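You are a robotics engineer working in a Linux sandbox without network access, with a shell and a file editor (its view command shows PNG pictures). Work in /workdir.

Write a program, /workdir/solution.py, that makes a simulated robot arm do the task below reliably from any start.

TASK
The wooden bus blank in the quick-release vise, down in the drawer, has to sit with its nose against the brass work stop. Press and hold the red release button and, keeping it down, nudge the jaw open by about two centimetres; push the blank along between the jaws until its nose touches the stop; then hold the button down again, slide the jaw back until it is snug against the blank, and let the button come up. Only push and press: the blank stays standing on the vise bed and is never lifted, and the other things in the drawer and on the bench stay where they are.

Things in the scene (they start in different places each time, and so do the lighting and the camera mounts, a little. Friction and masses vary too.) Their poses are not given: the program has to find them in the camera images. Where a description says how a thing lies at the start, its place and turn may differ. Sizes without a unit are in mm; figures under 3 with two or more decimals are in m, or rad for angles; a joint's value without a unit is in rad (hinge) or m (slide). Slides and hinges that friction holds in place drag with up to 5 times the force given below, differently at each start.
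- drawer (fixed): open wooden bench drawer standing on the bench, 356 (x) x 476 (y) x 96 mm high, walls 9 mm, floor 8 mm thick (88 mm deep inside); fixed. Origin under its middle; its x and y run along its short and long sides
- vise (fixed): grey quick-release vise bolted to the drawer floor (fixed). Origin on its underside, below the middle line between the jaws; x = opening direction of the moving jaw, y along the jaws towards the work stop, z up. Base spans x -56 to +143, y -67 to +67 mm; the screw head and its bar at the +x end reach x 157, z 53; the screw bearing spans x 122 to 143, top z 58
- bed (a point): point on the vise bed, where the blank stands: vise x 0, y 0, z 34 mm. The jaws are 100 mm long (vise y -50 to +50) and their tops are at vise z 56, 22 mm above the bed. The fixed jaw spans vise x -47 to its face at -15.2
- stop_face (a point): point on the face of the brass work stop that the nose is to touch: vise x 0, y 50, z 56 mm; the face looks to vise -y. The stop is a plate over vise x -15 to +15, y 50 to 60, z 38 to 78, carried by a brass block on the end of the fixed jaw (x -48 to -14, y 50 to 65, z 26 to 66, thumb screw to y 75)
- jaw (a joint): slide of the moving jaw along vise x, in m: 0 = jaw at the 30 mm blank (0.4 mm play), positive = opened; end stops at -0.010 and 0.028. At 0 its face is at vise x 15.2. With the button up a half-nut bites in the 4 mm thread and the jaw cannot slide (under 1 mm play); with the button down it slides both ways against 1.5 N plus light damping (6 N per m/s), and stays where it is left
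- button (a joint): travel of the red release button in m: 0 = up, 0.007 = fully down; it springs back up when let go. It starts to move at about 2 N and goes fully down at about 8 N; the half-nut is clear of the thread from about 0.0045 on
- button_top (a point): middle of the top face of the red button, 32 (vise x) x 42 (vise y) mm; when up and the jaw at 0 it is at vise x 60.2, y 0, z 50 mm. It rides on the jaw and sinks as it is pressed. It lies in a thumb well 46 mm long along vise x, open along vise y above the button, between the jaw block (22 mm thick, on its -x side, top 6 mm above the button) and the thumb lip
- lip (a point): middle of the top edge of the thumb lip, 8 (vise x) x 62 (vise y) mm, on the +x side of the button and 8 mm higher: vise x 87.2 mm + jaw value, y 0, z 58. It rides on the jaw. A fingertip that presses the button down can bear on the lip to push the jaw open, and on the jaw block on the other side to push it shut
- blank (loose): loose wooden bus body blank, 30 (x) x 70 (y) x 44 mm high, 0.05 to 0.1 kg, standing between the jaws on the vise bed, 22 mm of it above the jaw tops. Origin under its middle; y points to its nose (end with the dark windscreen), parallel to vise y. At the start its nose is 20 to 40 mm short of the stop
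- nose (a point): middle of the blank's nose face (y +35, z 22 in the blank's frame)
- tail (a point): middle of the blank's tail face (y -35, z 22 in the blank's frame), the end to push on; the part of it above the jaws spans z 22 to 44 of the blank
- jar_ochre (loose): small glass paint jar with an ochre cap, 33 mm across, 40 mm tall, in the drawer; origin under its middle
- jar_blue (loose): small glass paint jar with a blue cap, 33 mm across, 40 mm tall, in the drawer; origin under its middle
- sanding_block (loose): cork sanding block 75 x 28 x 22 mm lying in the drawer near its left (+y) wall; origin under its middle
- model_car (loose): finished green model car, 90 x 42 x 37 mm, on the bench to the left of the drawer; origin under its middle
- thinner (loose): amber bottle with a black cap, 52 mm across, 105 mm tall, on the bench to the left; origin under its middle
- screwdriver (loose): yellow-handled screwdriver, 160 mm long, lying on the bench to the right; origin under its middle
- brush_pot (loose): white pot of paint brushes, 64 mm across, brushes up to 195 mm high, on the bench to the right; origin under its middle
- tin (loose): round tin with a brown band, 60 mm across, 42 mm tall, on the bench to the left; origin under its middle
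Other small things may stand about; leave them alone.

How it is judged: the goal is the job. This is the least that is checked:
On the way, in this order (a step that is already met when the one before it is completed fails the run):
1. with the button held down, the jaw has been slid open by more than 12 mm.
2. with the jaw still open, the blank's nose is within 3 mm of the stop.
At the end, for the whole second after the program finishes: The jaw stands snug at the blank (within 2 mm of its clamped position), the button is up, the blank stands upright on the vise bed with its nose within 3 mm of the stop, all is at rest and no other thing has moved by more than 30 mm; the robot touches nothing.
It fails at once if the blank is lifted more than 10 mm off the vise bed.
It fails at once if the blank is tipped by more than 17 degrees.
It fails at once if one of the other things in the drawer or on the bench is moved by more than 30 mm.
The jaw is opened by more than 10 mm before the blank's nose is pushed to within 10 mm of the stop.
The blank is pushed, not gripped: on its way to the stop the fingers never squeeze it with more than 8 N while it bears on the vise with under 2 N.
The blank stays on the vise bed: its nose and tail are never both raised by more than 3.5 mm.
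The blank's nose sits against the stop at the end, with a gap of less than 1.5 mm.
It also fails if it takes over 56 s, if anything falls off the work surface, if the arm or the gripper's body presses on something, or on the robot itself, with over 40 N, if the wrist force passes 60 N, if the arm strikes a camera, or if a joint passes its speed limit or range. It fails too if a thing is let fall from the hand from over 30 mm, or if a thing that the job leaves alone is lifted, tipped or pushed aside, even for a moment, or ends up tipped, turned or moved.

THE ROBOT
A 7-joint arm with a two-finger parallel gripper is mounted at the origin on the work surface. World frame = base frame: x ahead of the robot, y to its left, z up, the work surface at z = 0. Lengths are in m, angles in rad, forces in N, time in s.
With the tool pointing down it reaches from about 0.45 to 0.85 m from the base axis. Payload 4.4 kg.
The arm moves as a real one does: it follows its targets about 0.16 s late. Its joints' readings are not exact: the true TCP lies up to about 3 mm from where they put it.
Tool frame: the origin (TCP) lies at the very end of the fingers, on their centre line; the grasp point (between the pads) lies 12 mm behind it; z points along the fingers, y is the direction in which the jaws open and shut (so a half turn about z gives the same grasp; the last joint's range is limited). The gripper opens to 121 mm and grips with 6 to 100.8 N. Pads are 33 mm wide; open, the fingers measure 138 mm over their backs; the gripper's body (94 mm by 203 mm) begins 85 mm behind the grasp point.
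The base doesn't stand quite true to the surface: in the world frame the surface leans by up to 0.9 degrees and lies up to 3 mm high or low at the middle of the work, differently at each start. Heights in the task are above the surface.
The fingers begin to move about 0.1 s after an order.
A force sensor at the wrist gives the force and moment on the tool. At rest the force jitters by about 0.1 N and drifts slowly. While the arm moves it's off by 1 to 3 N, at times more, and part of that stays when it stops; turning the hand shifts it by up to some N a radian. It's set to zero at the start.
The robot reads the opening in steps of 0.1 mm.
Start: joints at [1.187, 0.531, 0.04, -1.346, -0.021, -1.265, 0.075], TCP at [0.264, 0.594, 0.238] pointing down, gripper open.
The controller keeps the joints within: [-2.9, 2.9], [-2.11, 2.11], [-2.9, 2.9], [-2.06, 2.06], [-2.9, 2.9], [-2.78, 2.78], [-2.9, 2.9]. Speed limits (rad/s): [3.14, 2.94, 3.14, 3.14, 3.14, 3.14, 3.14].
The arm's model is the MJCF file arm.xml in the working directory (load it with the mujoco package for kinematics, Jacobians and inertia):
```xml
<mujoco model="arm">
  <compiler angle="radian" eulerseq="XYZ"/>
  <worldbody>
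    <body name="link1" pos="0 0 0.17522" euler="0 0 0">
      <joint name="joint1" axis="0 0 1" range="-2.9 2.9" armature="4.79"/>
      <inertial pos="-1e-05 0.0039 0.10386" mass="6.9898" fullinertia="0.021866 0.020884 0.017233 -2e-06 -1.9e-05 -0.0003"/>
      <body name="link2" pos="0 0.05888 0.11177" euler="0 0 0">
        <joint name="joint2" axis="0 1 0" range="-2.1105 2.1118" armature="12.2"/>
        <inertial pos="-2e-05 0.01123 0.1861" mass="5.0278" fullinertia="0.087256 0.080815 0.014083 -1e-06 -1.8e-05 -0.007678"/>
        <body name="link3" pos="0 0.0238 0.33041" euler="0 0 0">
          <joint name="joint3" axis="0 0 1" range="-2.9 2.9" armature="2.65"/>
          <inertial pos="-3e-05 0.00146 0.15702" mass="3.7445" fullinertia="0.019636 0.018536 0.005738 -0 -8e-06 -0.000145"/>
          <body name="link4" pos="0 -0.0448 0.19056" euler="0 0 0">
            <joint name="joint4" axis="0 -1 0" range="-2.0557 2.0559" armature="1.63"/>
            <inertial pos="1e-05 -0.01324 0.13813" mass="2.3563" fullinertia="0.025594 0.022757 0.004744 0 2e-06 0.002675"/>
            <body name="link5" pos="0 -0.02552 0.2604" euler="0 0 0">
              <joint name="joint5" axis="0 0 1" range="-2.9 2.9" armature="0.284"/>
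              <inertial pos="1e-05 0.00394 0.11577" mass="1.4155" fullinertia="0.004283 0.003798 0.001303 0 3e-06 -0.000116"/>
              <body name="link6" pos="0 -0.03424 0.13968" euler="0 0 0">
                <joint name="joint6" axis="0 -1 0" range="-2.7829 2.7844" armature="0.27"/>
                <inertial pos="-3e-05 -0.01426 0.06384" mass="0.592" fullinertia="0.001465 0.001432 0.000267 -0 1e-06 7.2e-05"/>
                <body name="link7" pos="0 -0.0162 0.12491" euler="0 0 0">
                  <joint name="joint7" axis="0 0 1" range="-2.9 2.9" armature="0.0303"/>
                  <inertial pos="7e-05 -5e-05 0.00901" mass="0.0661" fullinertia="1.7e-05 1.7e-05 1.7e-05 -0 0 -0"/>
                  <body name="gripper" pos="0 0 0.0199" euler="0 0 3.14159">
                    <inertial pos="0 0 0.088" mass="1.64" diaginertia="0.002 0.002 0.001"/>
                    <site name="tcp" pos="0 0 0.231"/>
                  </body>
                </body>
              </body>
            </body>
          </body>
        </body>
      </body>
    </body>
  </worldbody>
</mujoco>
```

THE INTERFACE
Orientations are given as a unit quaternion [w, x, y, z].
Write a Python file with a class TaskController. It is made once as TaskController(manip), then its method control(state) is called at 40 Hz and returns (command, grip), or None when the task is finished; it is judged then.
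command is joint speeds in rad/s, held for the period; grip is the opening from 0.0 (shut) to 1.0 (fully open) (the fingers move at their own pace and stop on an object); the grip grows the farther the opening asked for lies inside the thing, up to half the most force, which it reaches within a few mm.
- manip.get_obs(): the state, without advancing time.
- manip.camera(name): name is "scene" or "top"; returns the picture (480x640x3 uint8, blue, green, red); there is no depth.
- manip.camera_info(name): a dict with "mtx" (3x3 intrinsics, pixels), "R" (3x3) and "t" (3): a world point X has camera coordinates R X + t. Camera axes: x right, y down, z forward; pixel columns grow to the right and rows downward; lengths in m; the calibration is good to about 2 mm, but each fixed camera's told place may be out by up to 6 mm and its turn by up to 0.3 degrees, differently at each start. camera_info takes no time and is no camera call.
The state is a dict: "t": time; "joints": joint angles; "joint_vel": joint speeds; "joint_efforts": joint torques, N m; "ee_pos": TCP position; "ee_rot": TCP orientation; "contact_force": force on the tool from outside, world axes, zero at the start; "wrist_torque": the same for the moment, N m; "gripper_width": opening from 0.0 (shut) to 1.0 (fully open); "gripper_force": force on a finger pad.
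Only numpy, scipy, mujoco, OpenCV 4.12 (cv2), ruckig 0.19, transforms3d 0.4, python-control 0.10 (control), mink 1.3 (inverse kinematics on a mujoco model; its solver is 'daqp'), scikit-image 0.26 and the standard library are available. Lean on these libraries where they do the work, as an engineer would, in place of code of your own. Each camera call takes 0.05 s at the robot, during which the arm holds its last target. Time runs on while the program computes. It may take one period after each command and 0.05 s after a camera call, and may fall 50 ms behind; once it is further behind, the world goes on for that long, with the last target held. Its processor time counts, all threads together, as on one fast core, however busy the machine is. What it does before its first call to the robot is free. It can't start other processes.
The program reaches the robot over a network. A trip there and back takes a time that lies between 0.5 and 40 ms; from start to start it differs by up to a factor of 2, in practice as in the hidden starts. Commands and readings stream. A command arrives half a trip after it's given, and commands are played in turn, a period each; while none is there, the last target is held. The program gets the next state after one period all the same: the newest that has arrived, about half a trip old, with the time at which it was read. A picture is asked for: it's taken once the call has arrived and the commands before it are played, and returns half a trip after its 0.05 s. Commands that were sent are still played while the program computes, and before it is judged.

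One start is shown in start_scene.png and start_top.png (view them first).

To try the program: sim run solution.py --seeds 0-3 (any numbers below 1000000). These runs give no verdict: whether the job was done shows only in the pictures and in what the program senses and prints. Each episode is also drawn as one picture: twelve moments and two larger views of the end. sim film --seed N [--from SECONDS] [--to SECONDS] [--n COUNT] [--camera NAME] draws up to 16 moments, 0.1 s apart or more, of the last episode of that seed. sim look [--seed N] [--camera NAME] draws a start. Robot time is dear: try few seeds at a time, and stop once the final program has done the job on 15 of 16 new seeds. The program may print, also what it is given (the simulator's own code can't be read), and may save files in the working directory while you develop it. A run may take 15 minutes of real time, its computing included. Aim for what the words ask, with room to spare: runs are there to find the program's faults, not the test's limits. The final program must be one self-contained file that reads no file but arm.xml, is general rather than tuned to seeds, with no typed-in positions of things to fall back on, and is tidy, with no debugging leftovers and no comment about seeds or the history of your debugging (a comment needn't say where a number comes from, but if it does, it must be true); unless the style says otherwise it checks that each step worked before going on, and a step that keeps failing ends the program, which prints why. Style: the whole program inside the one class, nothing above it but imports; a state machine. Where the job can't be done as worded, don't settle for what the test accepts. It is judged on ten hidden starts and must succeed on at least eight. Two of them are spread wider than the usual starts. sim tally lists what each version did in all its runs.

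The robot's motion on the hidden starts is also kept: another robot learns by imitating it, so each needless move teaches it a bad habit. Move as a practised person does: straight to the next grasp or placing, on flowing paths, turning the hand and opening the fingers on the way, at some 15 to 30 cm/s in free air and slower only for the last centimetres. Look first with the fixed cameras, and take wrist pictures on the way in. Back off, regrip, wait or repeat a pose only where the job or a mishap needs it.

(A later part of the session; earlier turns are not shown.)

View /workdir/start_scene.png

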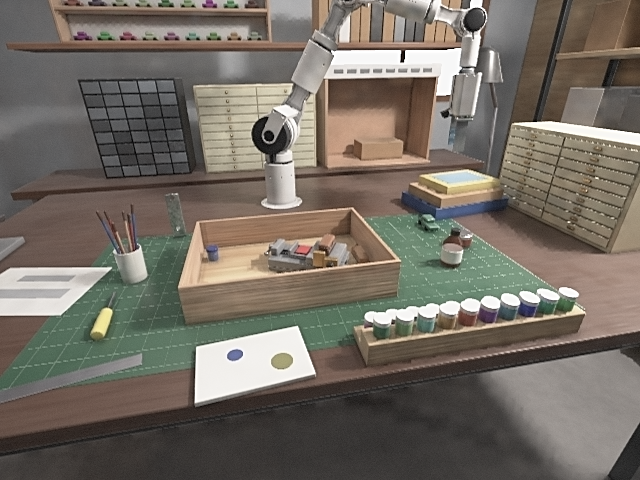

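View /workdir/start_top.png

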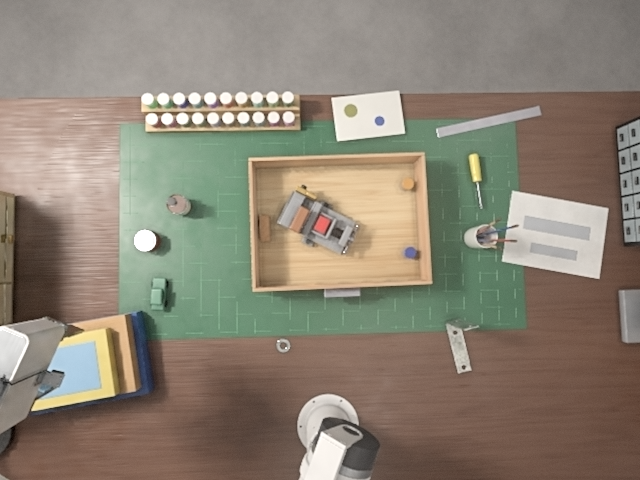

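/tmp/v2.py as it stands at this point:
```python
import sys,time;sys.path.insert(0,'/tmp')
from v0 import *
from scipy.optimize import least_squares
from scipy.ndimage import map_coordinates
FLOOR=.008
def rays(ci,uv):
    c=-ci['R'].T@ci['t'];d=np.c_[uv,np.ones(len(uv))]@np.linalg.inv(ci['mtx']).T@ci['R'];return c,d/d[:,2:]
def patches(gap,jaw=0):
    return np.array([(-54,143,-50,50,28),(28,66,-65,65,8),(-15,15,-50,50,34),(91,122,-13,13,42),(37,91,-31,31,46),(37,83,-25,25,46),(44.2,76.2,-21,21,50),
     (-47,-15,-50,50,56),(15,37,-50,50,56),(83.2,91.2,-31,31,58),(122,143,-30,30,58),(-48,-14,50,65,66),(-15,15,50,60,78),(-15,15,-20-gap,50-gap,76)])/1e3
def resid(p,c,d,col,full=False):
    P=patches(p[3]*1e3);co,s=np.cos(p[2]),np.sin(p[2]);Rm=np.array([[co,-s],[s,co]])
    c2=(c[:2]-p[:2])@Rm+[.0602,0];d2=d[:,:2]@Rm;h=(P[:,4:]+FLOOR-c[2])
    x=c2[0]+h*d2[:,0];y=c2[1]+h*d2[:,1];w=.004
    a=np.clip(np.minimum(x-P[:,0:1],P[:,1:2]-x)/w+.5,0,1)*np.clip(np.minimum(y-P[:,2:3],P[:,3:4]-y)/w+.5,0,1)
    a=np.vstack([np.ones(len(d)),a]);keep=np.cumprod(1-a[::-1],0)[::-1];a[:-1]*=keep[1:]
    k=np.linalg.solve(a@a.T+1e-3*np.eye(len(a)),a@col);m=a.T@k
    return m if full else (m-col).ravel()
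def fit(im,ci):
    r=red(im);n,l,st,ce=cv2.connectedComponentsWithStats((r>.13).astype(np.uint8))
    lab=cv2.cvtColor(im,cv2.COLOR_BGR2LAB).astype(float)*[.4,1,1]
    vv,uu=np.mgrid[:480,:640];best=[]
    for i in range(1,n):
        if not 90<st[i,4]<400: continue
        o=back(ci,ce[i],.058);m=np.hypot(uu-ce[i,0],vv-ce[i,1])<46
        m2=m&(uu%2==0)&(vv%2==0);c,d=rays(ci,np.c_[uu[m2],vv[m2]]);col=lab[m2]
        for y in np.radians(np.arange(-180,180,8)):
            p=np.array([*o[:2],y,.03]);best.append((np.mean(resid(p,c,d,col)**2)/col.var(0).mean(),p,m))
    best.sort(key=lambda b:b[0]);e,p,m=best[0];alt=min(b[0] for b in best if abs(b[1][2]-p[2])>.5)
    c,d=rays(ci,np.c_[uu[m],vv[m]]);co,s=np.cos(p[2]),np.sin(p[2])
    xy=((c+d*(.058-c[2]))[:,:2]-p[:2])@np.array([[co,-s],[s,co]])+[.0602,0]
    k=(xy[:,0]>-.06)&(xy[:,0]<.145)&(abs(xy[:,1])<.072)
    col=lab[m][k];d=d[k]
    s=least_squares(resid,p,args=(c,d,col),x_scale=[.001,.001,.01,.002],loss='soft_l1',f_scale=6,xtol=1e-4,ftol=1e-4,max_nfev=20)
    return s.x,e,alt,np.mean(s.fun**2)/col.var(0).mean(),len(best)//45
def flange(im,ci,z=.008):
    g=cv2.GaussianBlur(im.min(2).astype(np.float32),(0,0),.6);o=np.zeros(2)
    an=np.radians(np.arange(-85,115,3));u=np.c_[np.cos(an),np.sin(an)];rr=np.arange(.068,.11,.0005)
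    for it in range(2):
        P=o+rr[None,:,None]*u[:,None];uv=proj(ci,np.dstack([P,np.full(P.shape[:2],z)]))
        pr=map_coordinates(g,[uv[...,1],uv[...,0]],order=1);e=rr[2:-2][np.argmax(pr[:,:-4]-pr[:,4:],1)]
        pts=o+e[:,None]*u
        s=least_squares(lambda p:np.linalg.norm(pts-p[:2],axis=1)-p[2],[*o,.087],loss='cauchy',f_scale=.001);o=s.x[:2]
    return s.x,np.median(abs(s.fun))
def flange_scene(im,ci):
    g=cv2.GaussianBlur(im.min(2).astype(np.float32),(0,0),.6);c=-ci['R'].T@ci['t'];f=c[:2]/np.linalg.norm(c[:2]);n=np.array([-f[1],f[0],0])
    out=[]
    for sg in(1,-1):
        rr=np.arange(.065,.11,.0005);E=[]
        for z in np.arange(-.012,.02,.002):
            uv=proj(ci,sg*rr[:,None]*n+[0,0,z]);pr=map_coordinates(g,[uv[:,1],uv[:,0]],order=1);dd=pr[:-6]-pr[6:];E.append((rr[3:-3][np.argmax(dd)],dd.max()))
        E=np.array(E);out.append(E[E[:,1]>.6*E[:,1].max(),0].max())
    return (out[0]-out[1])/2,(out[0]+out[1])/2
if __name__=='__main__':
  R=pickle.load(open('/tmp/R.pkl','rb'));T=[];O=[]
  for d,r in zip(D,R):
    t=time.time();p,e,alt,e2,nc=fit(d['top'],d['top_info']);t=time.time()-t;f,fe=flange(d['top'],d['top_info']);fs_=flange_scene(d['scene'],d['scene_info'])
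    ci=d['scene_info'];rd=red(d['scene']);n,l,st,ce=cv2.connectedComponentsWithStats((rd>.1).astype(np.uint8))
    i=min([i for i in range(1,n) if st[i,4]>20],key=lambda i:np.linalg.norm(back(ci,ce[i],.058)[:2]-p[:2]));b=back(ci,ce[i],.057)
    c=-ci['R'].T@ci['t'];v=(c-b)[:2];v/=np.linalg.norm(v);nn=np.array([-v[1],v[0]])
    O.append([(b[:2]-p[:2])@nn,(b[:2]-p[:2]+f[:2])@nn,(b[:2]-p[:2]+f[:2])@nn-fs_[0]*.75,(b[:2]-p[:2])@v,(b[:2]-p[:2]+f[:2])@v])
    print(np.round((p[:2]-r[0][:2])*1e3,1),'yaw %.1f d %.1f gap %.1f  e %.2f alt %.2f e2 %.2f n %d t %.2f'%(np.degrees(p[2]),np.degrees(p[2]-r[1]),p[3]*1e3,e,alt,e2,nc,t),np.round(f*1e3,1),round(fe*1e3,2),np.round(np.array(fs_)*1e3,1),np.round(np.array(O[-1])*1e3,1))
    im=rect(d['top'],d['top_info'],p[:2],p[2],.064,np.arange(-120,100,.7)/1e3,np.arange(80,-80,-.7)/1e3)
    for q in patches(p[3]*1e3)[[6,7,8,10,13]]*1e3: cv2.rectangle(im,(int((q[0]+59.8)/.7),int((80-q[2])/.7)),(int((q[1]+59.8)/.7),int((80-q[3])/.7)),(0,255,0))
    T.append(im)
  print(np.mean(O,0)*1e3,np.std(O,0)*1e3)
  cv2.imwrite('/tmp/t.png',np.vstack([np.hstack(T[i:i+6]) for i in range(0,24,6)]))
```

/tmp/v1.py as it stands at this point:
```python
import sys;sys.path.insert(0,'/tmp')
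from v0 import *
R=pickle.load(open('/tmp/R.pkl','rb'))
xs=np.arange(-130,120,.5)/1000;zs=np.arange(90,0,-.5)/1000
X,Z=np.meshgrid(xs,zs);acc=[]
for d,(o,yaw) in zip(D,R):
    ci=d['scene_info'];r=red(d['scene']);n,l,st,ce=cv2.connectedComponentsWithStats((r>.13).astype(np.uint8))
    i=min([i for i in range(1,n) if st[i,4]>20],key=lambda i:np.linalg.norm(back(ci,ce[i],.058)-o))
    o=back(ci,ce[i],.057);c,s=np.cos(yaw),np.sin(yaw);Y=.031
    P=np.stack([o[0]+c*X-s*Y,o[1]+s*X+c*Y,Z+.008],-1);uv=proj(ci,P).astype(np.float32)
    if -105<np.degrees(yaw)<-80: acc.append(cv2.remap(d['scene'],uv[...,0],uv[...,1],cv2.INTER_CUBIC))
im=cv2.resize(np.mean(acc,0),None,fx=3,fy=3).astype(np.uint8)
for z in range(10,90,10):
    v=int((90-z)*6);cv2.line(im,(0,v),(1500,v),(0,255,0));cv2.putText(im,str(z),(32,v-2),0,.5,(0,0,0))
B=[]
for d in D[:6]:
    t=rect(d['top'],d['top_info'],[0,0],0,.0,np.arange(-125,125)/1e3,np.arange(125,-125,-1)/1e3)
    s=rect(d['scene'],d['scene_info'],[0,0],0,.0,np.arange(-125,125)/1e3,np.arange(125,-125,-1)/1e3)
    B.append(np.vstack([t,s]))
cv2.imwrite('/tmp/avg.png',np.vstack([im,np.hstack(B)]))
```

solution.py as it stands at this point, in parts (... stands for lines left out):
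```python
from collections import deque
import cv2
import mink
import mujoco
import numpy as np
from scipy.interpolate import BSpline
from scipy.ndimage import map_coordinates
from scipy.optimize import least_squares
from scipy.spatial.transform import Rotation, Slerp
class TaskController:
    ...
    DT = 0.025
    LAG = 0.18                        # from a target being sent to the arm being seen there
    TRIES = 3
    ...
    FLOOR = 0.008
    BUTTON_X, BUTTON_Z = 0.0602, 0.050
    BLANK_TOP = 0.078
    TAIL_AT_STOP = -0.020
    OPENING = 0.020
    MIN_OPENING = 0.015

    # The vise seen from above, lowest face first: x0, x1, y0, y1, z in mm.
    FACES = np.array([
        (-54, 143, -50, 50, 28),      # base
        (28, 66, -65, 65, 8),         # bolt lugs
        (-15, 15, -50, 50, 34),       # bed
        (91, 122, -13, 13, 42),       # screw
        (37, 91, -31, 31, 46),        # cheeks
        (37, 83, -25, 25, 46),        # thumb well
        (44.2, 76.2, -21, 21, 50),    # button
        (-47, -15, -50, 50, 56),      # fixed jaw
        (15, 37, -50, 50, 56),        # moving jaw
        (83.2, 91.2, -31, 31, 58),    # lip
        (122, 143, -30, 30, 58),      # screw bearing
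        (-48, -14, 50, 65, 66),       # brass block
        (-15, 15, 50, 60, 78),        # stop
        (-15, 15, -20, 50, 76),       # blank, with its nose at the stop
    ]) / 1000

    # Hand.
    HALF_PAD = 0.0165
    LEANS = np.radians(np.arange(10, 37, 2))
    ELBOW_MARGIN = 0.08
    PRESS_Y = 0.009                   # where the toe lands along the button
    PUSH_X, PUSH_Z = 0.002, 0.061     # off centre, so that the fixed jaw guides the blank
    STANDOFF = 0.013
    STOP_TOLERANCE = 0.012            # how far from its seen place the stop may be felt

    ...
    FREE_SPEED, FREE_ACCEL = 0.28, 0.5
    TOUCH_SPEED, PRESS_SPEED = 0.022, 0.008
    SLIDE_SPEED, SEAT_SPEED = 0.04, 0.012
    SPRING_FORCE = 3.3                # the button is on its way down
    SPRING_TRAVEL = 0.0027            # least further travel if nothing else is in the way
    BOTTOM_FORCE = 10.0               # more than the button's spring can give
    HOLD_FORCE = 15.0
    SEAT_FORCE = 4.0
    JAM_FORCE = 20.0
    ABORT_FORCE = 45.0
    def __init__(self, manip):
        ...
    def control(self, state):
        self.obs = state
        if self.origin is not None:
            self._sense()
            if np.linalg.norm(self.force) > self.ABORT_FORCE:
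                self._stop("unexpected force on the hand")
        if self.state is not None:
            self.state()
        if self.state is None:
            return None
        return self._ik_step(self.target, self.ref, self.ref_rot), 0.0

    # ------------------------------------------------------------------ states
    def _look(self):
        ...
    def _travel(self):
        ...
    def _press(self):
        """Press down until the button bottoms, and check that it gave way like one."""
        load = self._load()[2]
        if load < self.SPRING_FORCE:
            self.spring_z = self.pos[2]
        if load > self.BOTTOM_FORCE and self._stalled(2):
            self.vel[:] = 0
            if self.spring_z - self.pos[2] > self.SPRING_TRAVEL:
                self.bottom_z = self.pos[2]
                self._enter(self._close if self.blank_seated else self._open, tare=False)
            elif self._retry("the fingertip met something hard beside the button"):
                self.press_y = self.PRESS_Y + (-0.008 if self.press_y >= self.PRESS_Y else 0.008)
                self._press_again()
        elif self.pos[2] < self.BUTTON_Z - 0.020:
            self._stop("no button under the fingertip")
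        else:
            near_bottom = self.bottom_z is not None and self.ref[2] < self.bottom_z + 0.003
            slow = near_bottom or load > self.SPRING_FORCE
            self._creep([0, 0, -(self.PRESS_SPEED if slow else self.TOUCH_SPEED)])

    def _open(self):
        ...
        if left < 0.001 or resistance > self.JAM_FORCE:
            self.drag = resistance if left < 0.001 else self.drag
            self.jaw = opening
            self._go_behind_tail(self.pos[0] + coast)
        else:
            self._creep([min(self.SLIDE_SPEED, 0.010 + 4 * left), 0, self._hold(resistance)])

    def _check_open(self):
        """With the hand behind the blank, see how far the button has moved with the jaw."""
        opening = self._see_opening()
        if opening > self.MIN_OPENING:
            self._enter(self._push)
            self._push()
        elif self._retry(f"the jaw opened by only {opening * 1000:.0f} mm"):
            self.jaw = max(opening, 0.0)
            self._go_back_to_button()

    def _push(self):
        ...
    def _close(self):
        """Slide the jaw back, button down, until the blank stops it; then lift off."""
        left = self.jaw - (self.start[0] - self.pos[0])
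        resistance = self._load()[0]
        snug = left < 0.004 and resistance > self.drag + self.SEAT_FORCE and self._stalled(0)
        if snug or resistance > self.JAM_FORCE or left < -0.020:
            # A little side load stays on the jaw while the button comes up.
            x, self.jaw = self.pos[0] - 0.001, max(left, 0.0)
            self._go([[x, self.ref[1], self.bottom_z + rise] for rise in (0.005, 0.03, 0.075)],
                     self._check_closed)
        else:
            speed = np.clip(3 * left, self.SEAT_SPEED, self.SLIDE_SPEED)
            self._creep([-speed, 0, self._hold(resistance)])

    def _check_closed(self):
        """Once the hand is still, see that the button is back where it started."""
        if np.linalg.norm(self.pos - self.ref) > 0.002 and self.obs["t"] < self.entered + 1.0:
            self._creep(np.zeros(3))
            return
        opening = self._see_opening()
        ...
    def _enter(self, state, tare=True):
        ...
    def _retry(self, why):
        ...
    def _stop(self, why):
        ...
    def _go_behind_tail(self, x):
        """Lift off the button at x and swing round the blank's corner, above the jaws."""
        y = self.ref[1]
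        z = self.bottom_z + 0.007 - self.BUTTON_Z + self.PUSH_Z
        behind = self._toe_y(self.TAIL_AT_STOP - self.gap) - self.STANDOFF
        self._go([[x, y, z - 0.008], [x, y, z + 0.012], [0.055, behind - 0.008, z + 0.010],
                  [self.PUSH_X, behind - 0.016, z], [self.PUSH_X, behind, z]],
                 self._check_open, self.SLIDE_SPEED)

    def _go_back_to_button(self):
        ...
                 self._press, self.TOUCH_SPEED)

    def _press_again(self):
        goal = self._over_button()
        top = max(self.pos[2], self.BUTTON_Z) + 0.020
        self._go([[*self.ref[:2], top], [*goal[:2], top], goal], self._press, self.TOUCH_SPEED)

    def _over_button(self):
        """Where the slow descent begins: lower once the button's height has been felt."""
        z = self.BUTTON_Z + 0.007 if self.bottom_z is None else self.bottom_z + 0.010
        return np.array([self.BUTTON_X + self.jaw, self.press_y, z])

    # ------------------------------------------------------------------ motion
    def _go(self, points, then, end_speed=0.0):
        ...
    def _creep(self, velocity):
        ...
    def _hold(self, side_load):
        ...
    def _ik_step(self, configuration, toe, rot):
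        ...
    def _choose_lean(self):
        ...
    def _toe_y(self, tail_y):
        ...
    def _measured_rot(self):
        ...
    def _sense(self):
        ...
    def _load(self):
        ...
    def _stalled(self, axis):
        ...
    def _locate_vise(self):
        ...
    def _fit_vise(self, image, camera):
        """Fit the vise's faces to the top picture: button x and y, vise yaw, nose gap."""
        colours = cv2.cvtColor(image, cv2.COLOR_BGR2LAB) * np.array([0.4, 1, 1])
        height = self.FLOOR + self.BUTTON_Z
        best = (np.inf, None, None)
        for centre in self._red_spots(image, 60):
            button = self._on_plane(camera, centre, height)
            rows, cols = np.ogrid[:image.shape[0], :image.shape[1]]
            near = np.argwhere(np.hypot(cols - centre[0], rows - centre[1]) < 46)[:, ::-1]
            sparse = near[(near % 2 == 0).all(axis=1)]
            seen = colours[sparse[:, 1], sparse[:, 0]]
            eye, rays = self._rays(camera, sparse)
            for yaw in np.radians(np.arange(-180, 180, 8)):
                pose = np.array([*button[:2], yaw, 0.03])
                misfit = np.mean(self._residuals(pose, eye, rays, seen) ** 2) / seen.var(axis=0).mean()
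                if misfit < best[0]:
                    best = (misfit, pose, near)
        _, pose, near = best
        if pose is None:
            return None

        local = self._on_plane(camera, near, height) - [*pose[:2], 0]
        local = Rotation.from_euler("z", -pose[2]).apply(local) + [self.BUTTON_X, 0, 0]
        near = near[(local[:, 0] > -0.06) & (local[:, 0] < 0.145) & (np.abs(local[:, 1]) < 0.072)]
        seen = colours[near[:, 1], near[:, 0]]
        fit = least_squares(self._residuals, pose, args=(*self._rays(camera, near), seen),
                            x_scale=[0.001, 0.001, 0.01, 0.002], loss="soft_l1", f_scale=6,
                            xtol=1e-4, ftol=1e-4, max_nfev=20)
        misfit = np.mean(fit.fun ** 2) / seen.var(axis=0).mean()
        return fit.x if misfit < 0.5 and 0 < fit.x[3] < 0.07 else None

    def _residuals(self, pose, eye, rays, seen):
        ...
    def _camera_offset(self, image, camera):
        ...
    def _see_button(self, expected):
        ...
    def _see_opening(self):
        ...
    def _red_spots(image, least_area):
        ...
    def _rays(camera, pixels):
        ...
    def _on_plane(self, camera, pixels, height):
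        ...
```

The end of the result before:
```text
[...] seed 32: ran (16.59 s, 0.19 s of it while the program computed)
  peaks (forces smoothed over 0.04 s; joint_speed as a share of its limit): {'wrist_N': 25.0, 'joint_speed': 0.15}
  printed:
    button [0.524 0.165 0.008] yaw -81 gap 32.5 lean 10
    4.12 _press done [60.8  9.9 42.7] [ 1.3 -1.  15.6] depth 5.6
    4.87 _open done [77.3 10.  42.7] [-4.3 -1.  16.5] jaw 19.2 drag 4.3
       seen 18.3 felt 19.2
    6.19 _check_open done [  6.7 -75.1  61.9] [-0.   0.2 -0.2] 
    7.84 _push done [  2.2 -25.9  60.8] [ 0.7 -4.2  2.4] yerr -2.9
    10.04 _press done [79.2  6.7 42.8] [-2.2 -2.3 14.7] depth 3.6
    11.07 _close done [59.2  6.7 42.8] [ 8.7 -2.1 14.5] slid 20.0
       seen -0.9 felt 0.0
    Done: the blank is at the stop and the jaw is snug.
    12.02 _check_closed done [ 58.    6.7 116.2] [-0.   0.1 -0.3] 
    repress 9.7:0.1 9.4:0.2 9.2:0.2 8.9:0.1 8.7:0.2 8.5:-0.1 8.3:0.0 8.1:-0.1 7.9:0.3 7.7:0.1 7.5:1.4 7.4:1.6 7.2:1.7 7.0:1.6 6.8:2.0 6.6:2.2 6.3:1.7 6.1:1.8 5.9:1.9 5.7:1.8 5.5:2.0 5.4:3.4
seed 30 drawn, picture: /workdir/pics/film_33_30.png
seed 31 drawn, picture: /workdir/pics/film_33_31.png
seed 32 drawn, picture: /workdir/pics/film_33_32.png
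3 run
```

```bash
cd /workdir; python - <<'E'
s=open('solution.py').read()
def R(a,b):
    global s
    assert s.count(a)==1,a
    s=s.replace(a,b)
R('''            return None
        return self._ik_step''','''            return None
        if self.origin is None:
            return np.zeros(7), 0.0
        return self._ik_step''')
R('''                self.press_y = self.PRESS_Y + (-0.008 if self.press_y >= self.PRESS_Y else 0.008)
''','''                self._aim_elsewhere()
''')
R('''            self.jaw = max(opening, 0.0)
''','''            self.jaw = max(opening, 0.0)
            self._aim_elsewhere()
''')
R('''    def _over_button(self):''','''    def _aim_elsewhere(self):
        """After a press that did not free the jaw, try the other half of the button."""
        self.press_y = self.PRESS_Y + (-0.008 if self.press_y >= self.PRESS_Y else 0.008)

    def _over_button(self):''')
R('''        (-54, 143, -50, 50, 28),      # base
        (28, 66, -65, 65, 8),         # bolt lugs
''','''        (28, 66, -65, 65, 8),         # bolt lugs
        (-54, 143, -50, 50, 28),      # base
''')
R("seen from above, lowest face first:","seen from above, in drawing order:")
open('solution.py','w').write(s)
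E
for i in $(seq 100 179); do sim look --seed $i --camera top >/dev/null; done; ls pics | wc -l
cat > /tmp/off2.py <<'E'
import sys,time,pickle,glob,numpy as np,cv2
from scipy.spatial.transform import Rotation as Rot
sys.path.insert(0,'/workdir');import solution;from solution import TaskController
D=[pickle.load(open(f,'rb')) for f in sorted(glob.glob('data/cap*'))]
c=TaskController(None);ci=D[0]['top_info']
orig=solution.least_squares;last={}
def ls(f,x,args=(),**k):
    r=orig(f,x,args=args,**k)
    if args:last['m']=np.mean(r.fun**2)/args[2].var(0).mean()
    return r
solution.least_squares=ls
O=[];T=[]
for i in range(100,180):
    im=cv2.imread(f'pics/look_{i}.png');p=c._fit_vise(im,ci)
    if p is None: print(i,'FAIL',last);continue
    O.append([p[0],p[1],np.degrees(p[2]),p[3]*1e3,last['m'],len(c._red_spots(im,60))])
    xs,ys=np.meshgrid(np.arange(-120,100,1.2)/1e3,np.arange(80,-80,-1.2)/1e3);P=Rot.from_euler('z',p[2]).apply(np.c_[xs.ravel(),ys.ravel(),0*xs.ravel()])+[p[0],p[1],.07]
    u=(P@ci['R'].T+ci['t'])@ci['mtx'].T;u=(u[:,:2]/u[:,2:]).reshape(*xs.shape,2).astype(np.float32);t=cv2.remap(im,u[...,0],u[...,1],cv2.INTER_CUBIC)
    F=c.FACES.copy();F[-1,2:4]-=p[3]
    for q in F[[6,10,13]]*1e3: cv2.rectangle(t,(int((q[0]+59.8)/1.2),int((80-q[2])/1.2)),(int((q[1]+59.8)/1.2),int((80-q[3])/1.2)),(0,255,0))
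    T.append(t)
print(np.min(O,0).round(3),np.max(O,0).round(3));T+=[T[0]*0]*(80-len(T));cv2.imwrite('/tmp/t.png',np.vstack([np.hstack(T[i:i+10]) for i in range(0,80,10)]))
# harsher light
for name,fn in dict(dark=lambda a:a*.45,bright=lambda a:a*1.3,warm=lambda a:a*[.82,1,1.1],cold=lambda a:a*[1.15,1,.88]).items():
    E=[];bad=0
    for d in D:
        p0=c._fit_vise(d['top'],d['top_info']);f0=c._camera_offset(d['top'],d['top_info']);im=fn(d['top'].astype(float)).clip(0,255).astype(np.uint8);p=c._fit_vise(im,d['top_info'])
        if p is None: bad+=1;continue
        E.append(np.r_[p-p0,c._camera_offset(im,d['top_info'])-f0])
    print(name,'lost',bad,(np.abs(E).max(0)*1e3).round(1))
# red spots near the button in the scene picture
for d in D:
    p=c._fit_vise(d['top'],d['top_info']);e=np.r_[p[:2]-c._camera_offset(d['top'],d['top_info']),.058]
    print(sorted(int(x) for x in [np.linalg.norm(c._on_plane(d['scene_info'],u,.058)-e)*1e3 for u in c._red_spots(d['scene'],15)] if x<90),end=' ')
print()
# reach over a wider spread
for x in(.40,.44,.7):
  for y in(-.25,0,.25):
    out=[]
    for yaw in(-145,-120,-90,-60,-35):
        c=TaskController(None)
        def loc():
            c.frame=Rot.from_euler('z',yaw,degrees=True);c.origin=np.array([x,y,.008])-c.frame.apply([.0602,0,0]);c.gap=.045;return True
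        c._locate_vise=loc
        if c.control(D[0]['st']) is None: out.append('--');continue
        E=0;V=0
        def play():
            global E,V
            while c.path:
                c._travel();V=max(V,abs(c._ik_step(c.target,c.ref,c.ref_rot)).max());E=max(E,np.linalg.norm(c.hand_task.compute_error(c.target)[:3]))
        play();c.bottom_z=.043;c._go([c.ref+[.01,0,0],c.ref+[.015,0,0],[.08,.009,.043]],None);play();c._go_behind_tail(.08);play()
        out.append('L%.0f e%.1f v%.1f q4 %.2f'%(np.degrees(c.lean),E*1e3,V,c.target.q[3]))
    print(x,y,out)
E
OMP_NUM_THREADS=1 python /tmp/off2.py
```

View /tmp/t.png

```text
91
[ WARN:0@0.241] global loadsave.cpp:275 findDecoder imread_('pics/look_100.png'): can't open/read file: check file path/integrity
Traceback (most recent call last):
  File "/tmp/off2.py", line 14, in <module>
    im=cv2.imread(f'pics/look_{i}.png');p=c._fit_vise(im,ci)
                                          ~~~~~~~~~~~^^^^^^^
  File "/workdir/solution.py", line 388, in _fit_vise
    colours = cv2.cvtColor(image, cv2.COLOR_BGR2LAB) * np.array([0.4, 1, 1])
              ~~~~~~~~~~~~^^^^^^^^^^^^^^^^^^^^^^^^^^
cv2.error: OpenCV(4.12.0) /io/opencv/modules/imgproc/src/color.cpp:199: error: (-215:Assertion failed) !_src.empty() in function 'cvtColor'
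```

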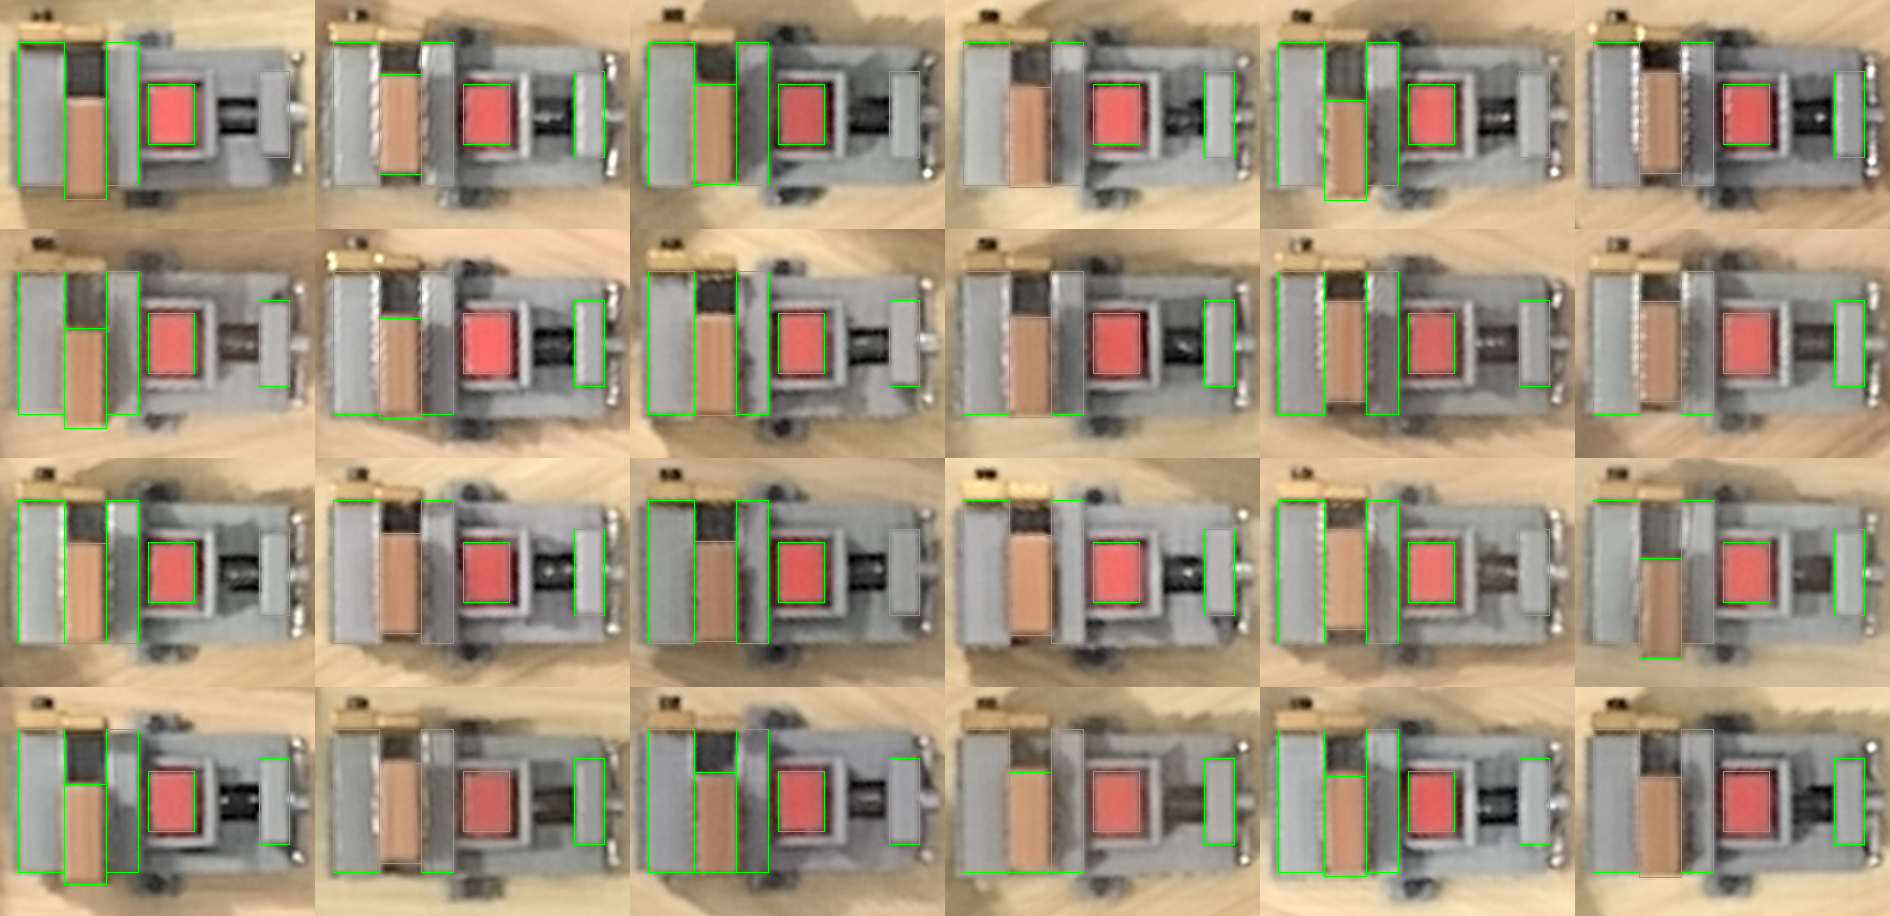

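```bash
cd /workdir; ls -t pics | grep look | sed -n '1p;80p'; sed -i "s|^for i in range(100,180):|import os\nfor i in sorted(glob.glob('pics/look*'),key=os.path.getmtime)[-80:]:|; s|f'pics/look_{i}.png'|i|" /tmp/off2.py; OMP_NUM_THREADS=1 python /tmp/off2.py
```

View /tmp/t.png

```text
look_82.png
look_3.png
[   0.44    -0.145 -129.93    20.741    0.186    1.   ] [  0.649   0.16  -53.319  41.717   0.37    1.   ]
dark lost 0 [0.1 0.  2.3 0.4 0.1 0.1]
bright lost 0 [0.1 0.  2.2 1.2 0.5 0.3]
warm lost 0 [0.2 0.1 7.7 0.5 0.1 0.1]
cold lost 0 [0.2 0.1 6.7 0.7 0.4 0.1]
[18] [15] [8] [9] [17] [9] [4] [8] [11] [20] [9] [5] [13] [22] [5] [14] [18] [11] [19] [2] [3] [5] [7] [7] 
Stopped: the vise is out of reach.
Stopped: the vise is out of reach.
0.4 -0.25 ['L18 e0.1 v0.6 q4 -1.91', 'L22 e0.0 v0.6 q4 -1.93', 'L30 e0.0 v0.7 q4 -1.95', '--', '--']
Stopped: the vise is out of reach.
Stopped: the vise is out of reach.
0.4 0 ['L32 e0.1 v0.7 q4 -1.92', 'L32 e0.1 v0.7 q4 -1.92', 'L36 e0.0 v0.6 q4 -1.93', '--', '--']
0.4 0.25 ['L10 e0.1 v1.1 q4 -1.85', 'L10 e0.1 v0.8 q4 -1.90', 'L16 e0.1 v0.5 q4 -1.92', 'L22 e0.0 v0.6 q4 -1.92', 'L26 e0.0 v0.7 q4 -1.96']
Stopped: the vise is out of reach.
0.44 -0.25 ['L10 e0.1 v0.6 q4 -1.93', 'L16 e0.0 v0.6 q4 -1.92', 'L22 e0.0 v0.7 q4 -1.95', 'L34 e0.0 v0.7 q4 -1.99', '--']
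Stopped: the vise is out of reach.
0.44 0 ['L20 e0.1 v0.6 q4 -1.91', 'L24 e0.1 v0.6 q4 -1.90', 'L28 e0.0 v0.6 q4 -1.93', 'L36 e0.0 v0.7 q4 -1.96', '--']
0.44 0.25 ['L10 e0.1 v1.1 q4 -1.77', 'L10 e0.1 v0.8 q4 -1.82', 'L10 e0.1 v0.5 q4 -1.91', 'L16 e0.0 v0.6 q4 -1.92', 'L20 e0.0 v0.7 q4 -1.96']
0.7 -0.25 ['L10 e0.0 v0.5 q4 -1.16', 'L10 e0.1 v0.8 q4 -1.28', 'L10 e0.1 v0.9 q4 -1.40', 'L10 e0.1 v0.8 q4 -1.47', 'L10 e0.0 v0.6 q4 -1.47']
0.7 0 ['L10 e0.1 v0.6 q4 -1.24', 'L10 e0.0 v0.5 q4 -1.34', 'L10 e0.0 v0.8 q4 -1.47', 'L10 e0.0 v0.8 q4 -1.57', 'L10 e0.0 v0.7 q4 -1.61']
0.7 0.25 ['L10 e0.1 v0.8 q4 -1.00', 'L10 e0.1 v0.6 q4 -1.10', 'L10 e0.0 v0.7 q4 -1.24', 'L10 e0.1 v0.9 q4 -1.37', 'L10 e0.1 v0.9 q4 -1.44']
```

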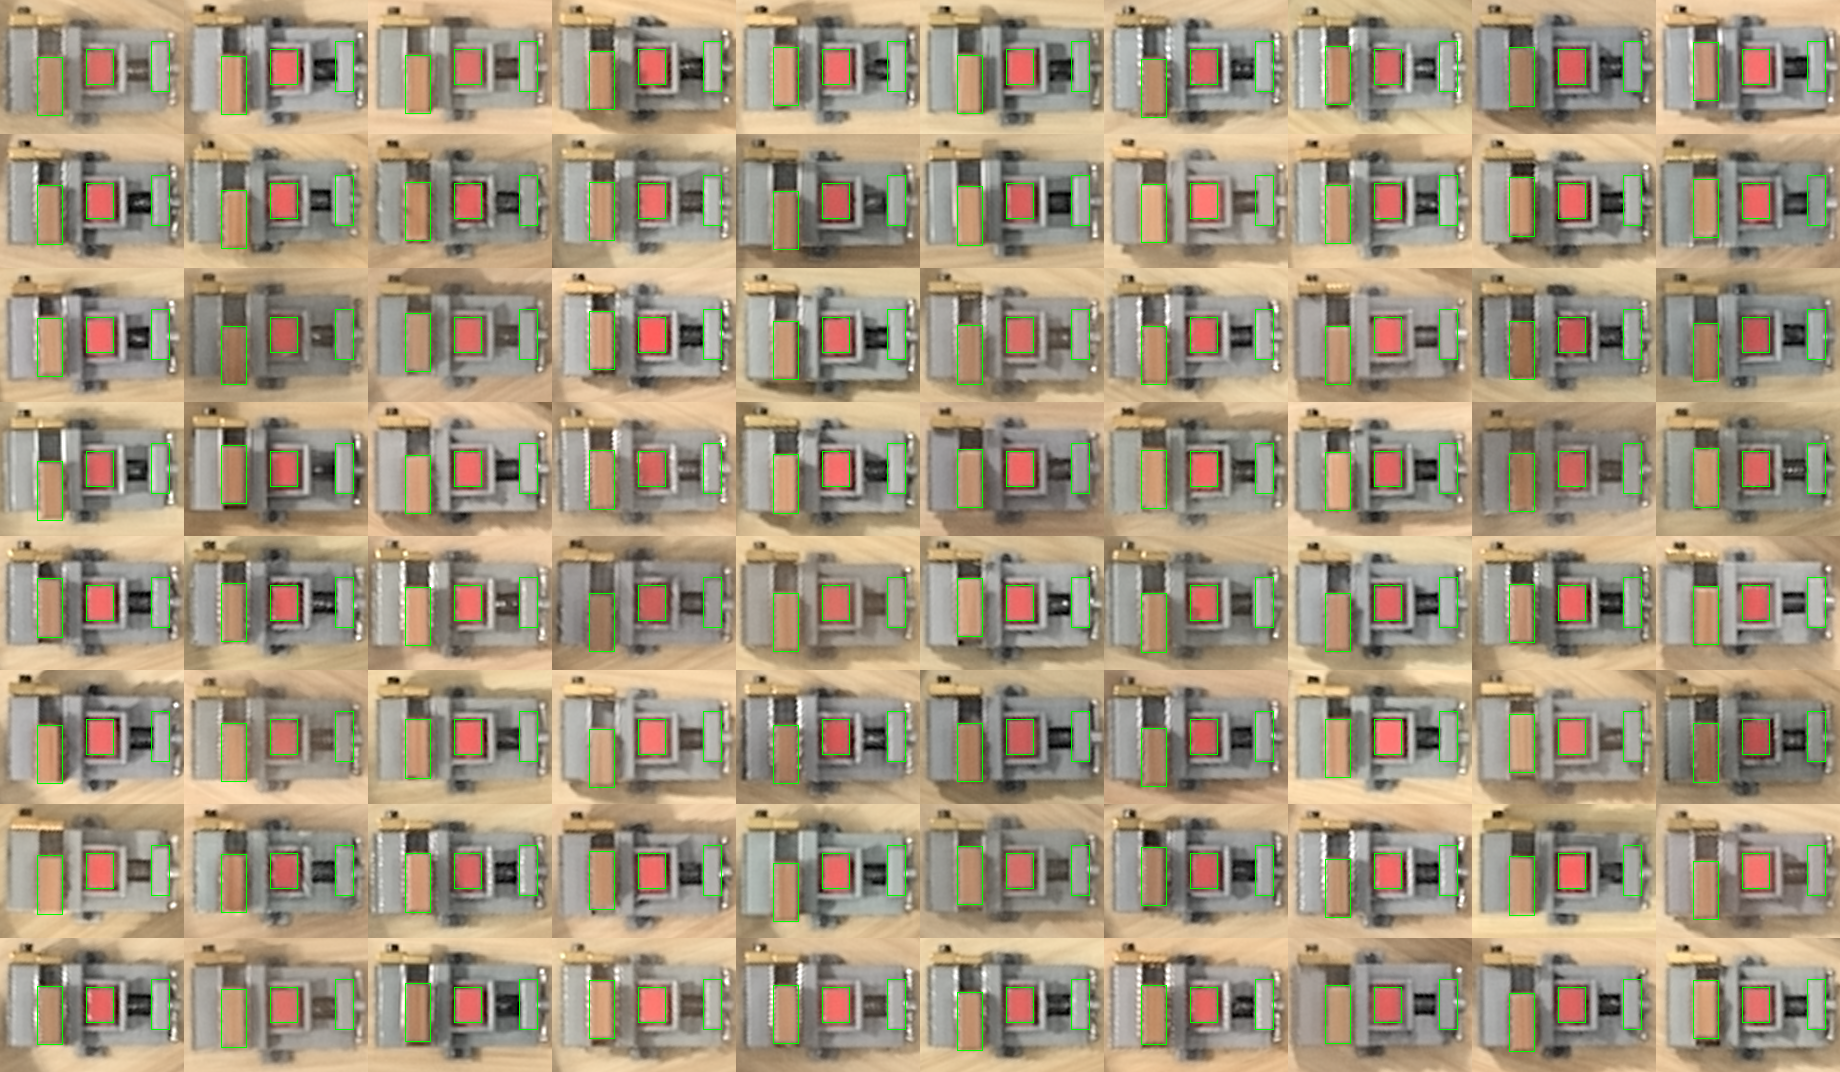

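```bash
cd /workdir; python - <<'E'
s=open('solution.py').read()
def R(a,b):
    global s
    assert s.count(a)==1,a
    s=s.replace(a,b)
R("np.arange(10, 37, 2)","np.arange(10, 41, 2)")
R('''                return True
        return False

    def _toe_y''','''                return True
        return np.linalg.norm(self.hand_task.compute_error(trial)) < 0.002

    def _toe_y''')
open('solution.py','w').write(s)
E
sed -n '/^# reach/,$p' /tmp/off2.py | sed 's/(.40,.44,.7)/(.40,.43)/' > /tmp/b.py; (head -4 /tmp/off2.py; cat /tmp/b.py) > /tmp/off3.py; python /tmp/off3.py
V=1 T=1 python mkdev.py "np.arange(10, 41, 2)=>np.arange(38, 41, 2)"; sim run dev.py --seeds 6
python mkdev.py "        self.press_y = self.PRESS_Y
=>        self.press_y = 0.030
" "left = self.OPENING - opening=>left = (self.OPENING if '_check_open' in self.failures else .008) - opening" "if snug or=>if ('_check_closed' not in self.failures and left<.010) or snug or"; sim run dev.py --seeds 33; python /tmp/an.py 2
```

View /tmp/z.png

```text
0.4 -0.25 ['L18 e0.1 v0.6 q4 -1.91', 'L22 e0.0 v0.6 q4 -1.93', 'L30 e0.0 v0.7 q4 -1.95', 'L40 e0.2 v1.2 q4 -2.04', 'L40 e16.6 v1.5 q4 -2.04']
0.4 0 ['L32 e0.1 v0.7 q4 -1.92', 'L32 e0.1 v0.7 q4 -1.92', 'L36 e0.0 v0.6 q4 -1.93', 'L40 e0.0 v0.7 q4 -2.02', 'L40 e12.0 v1.5 q4 -2.04']
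0.4 0.25 ['L10 e0.1 v1.1 q4 -1.85', 'L10 e0.1 v0.8 q4 -1.90', 'L16 e0.1 v0.5 q4 -1.92', 'L22 e0.0 v0.6 q4 -1.92', 'L26 e0.0 v0.7 q4 -1.96']
0.43 -0.25 ['L12 e0.1 v0.6 q4 -1.92', 'L18 e0.0 v0.6 q4 -1.92', 'L24 e0.0 v0.7 q4 -1.95', 'L38 e0.0 v0.7 q4 -1.98', 'L40 e8.6 v1.5 q4 -2.04']
0.43 0 ['L22 e0.1 v0.7 q4 -1.92', 'L26 e0.1 v0.6 q4 -1.91', 'L30 e0.0 v0.6 q4 -1.93', 'L38 e0.0 v0.7 q4 -1.96', 'L40 e3.3 v1.5 q4 -2.04']
0.43 0.25 ['L10 e0.1 v1.1 q4 -1.79', 'L10 e0.1 v0.8 q4 -1.84', 'L12 e0.0 v0.5 q4 -1.91', 'L18 e0.0 v0.6 q4 -1.91', 'L22 e0.0 v0.7 q4 -1.95']
seed 6: ran (20.95 s, 0.19 s of it while the program computed)
  peaks (forces smoothed over 0.04 s; joint_speed as a share of its limit): {'wrist_N': 22.74, 'joint_speed': 0.19}
  printed:
    button [0.452 0.051 0.008] yaw -103 gap 39.4 lean 38
    4.29 _press done [60.1  9.6 44.8] [-0.9  2.6 12.5] depth 5.5
    5.02 _open done [76.7  9.4 44.6] [-6.5  2.7 17. ] jaw 19.2 drag 6.5
       seen 18.8 felt 19.2
    6.39 _check_open done [  6.8 -91.7  63.9] [-0.   0.3 -0.2] 
    8.35 _push done [  1.9 -34.4  63.5] [ 0.1 -4.7 -0. ] yerr -1.1
    10.60 _press done [79.2  8.5 44.9] [-2.5  1.2 11.6] depth 3.8
    11.68 _close done [58.9  8.6 44.8] [10.9  1.8 14.7] slid 20.3
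       seen 0.2 felt 0.0
    Done: the blank is at the stop and the jaw is snug.
    12.62 _check_closed done [ 57.6   8.6 118.6] [ 0.5  0.6 -0.8] 
    retouch (mm past first seat, N) [(-3.9, 0.2), (-3.6, -0.1), (-3.2, -0.3), (-2.8, -0.0), (-2.5, -0.3), (-2.2, -0.2), (-1.9, 0.0), (-1.6, -0.1), (-1.3, -0.2), (-1.0, -0.2), (-0.7, -0.2), (-0.5, 0.3), (-0.3, 1.3), (-0.2, 1.9), (-0.2, 2.8), (-0.1, 4.2), (-0.1, 4.2)]
seed 6 drawn, picture: /workdir/pics/film_34_6.png
1 run
seed 33: ran (39.63 s, 0.19 s of it while the program computed)
  peaks (forces smoothed over 0.04 s; joint_speed as a share of its limit): {'wrist_N': 37.08, 'joint_speed': 0.18}
  printed:
    button [ 0.511 -0.081  0.008] yaw -91 gap 31.6 lean 12
    Trying again: the fingertip met something hard beside the button.
    4.77 _press done [60.4 30.2 43.6] [-3.9 -1.5 31.7] depth 0.9
    6.59 _press done [60.4  1.2 41. ] [-0.6 -0.2 14.4] depth 5.5
    7.02 _open done [64.8  1.2 40.8] [-4.  -0.4 19.4] jaw 7.1 drag 4.0
       seen 3.7 felt 7.1
    Trying again: the jaw opened by only 4 mm.
    8.34 _check_open done [  7.  -75.1  60.7] [-0.2 -0.3  0.3] 
    10.88 _press done [64.7 17.6 40.7] [-0.5 -0.7 15. ] depth 3.6
    11.50 _open done [77.6 17.7 40.7] [-4.5 -1.2 17.3] jaw 19.2 drag 4.5
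       seen 21.2 felt 19.2
    12.85 _check_open done [  7.4 -75.   60.5] [ 0.1 -0.5 -0.1] 
    14.45 _push done [  2.2 -27.4  59. ] [ 1.9 -5.   1.7] yerr -3.8
    16.65 _press done [79.3  5.6 41. ] [-1.9 -1.6 14.2] depth 3.8
    17.23 _close done [69.3  5.5 41. ] [ 4.4 -1.4 16.5] slid 10.0
       seen 7.8 felt 9.2
    Trying again: the jaw is still 8 mm open.
    18.18 _check_closed done [ 68.8   5.4 114.6] [ 0.1 -0.2 -0.6] 
    36.50 _press done [68.5  5.6 41. ] [-0.2 -1.1 15.6] depth 5.8
    37.33 _close done [60.   5.6 41. ] [ 8.8 -1.3 14.8] slid 8.5
       seen 0.1 felt 0.0
    Done: the blank is at the stop and the jaw is snug.
    38.27 _check_closed done [ 58.8   5.6 114.6] [ 0.1 -0.6 -1.2] 
seed 33 drawn, picture: /workdir/pics/film_35_33.png
1 run
data/run_1799225184.671.pkl clear [22.2 16.9 15.2  7.9] maxF [14.6  7.4 20.8] q4 -1.73 T 12.625
data/run_1799225212.386.pkl clear [19.2 12.7 14.1  3.7] maxF [10.6  6.7 36.9] q4 -1.98 T 38.275
```

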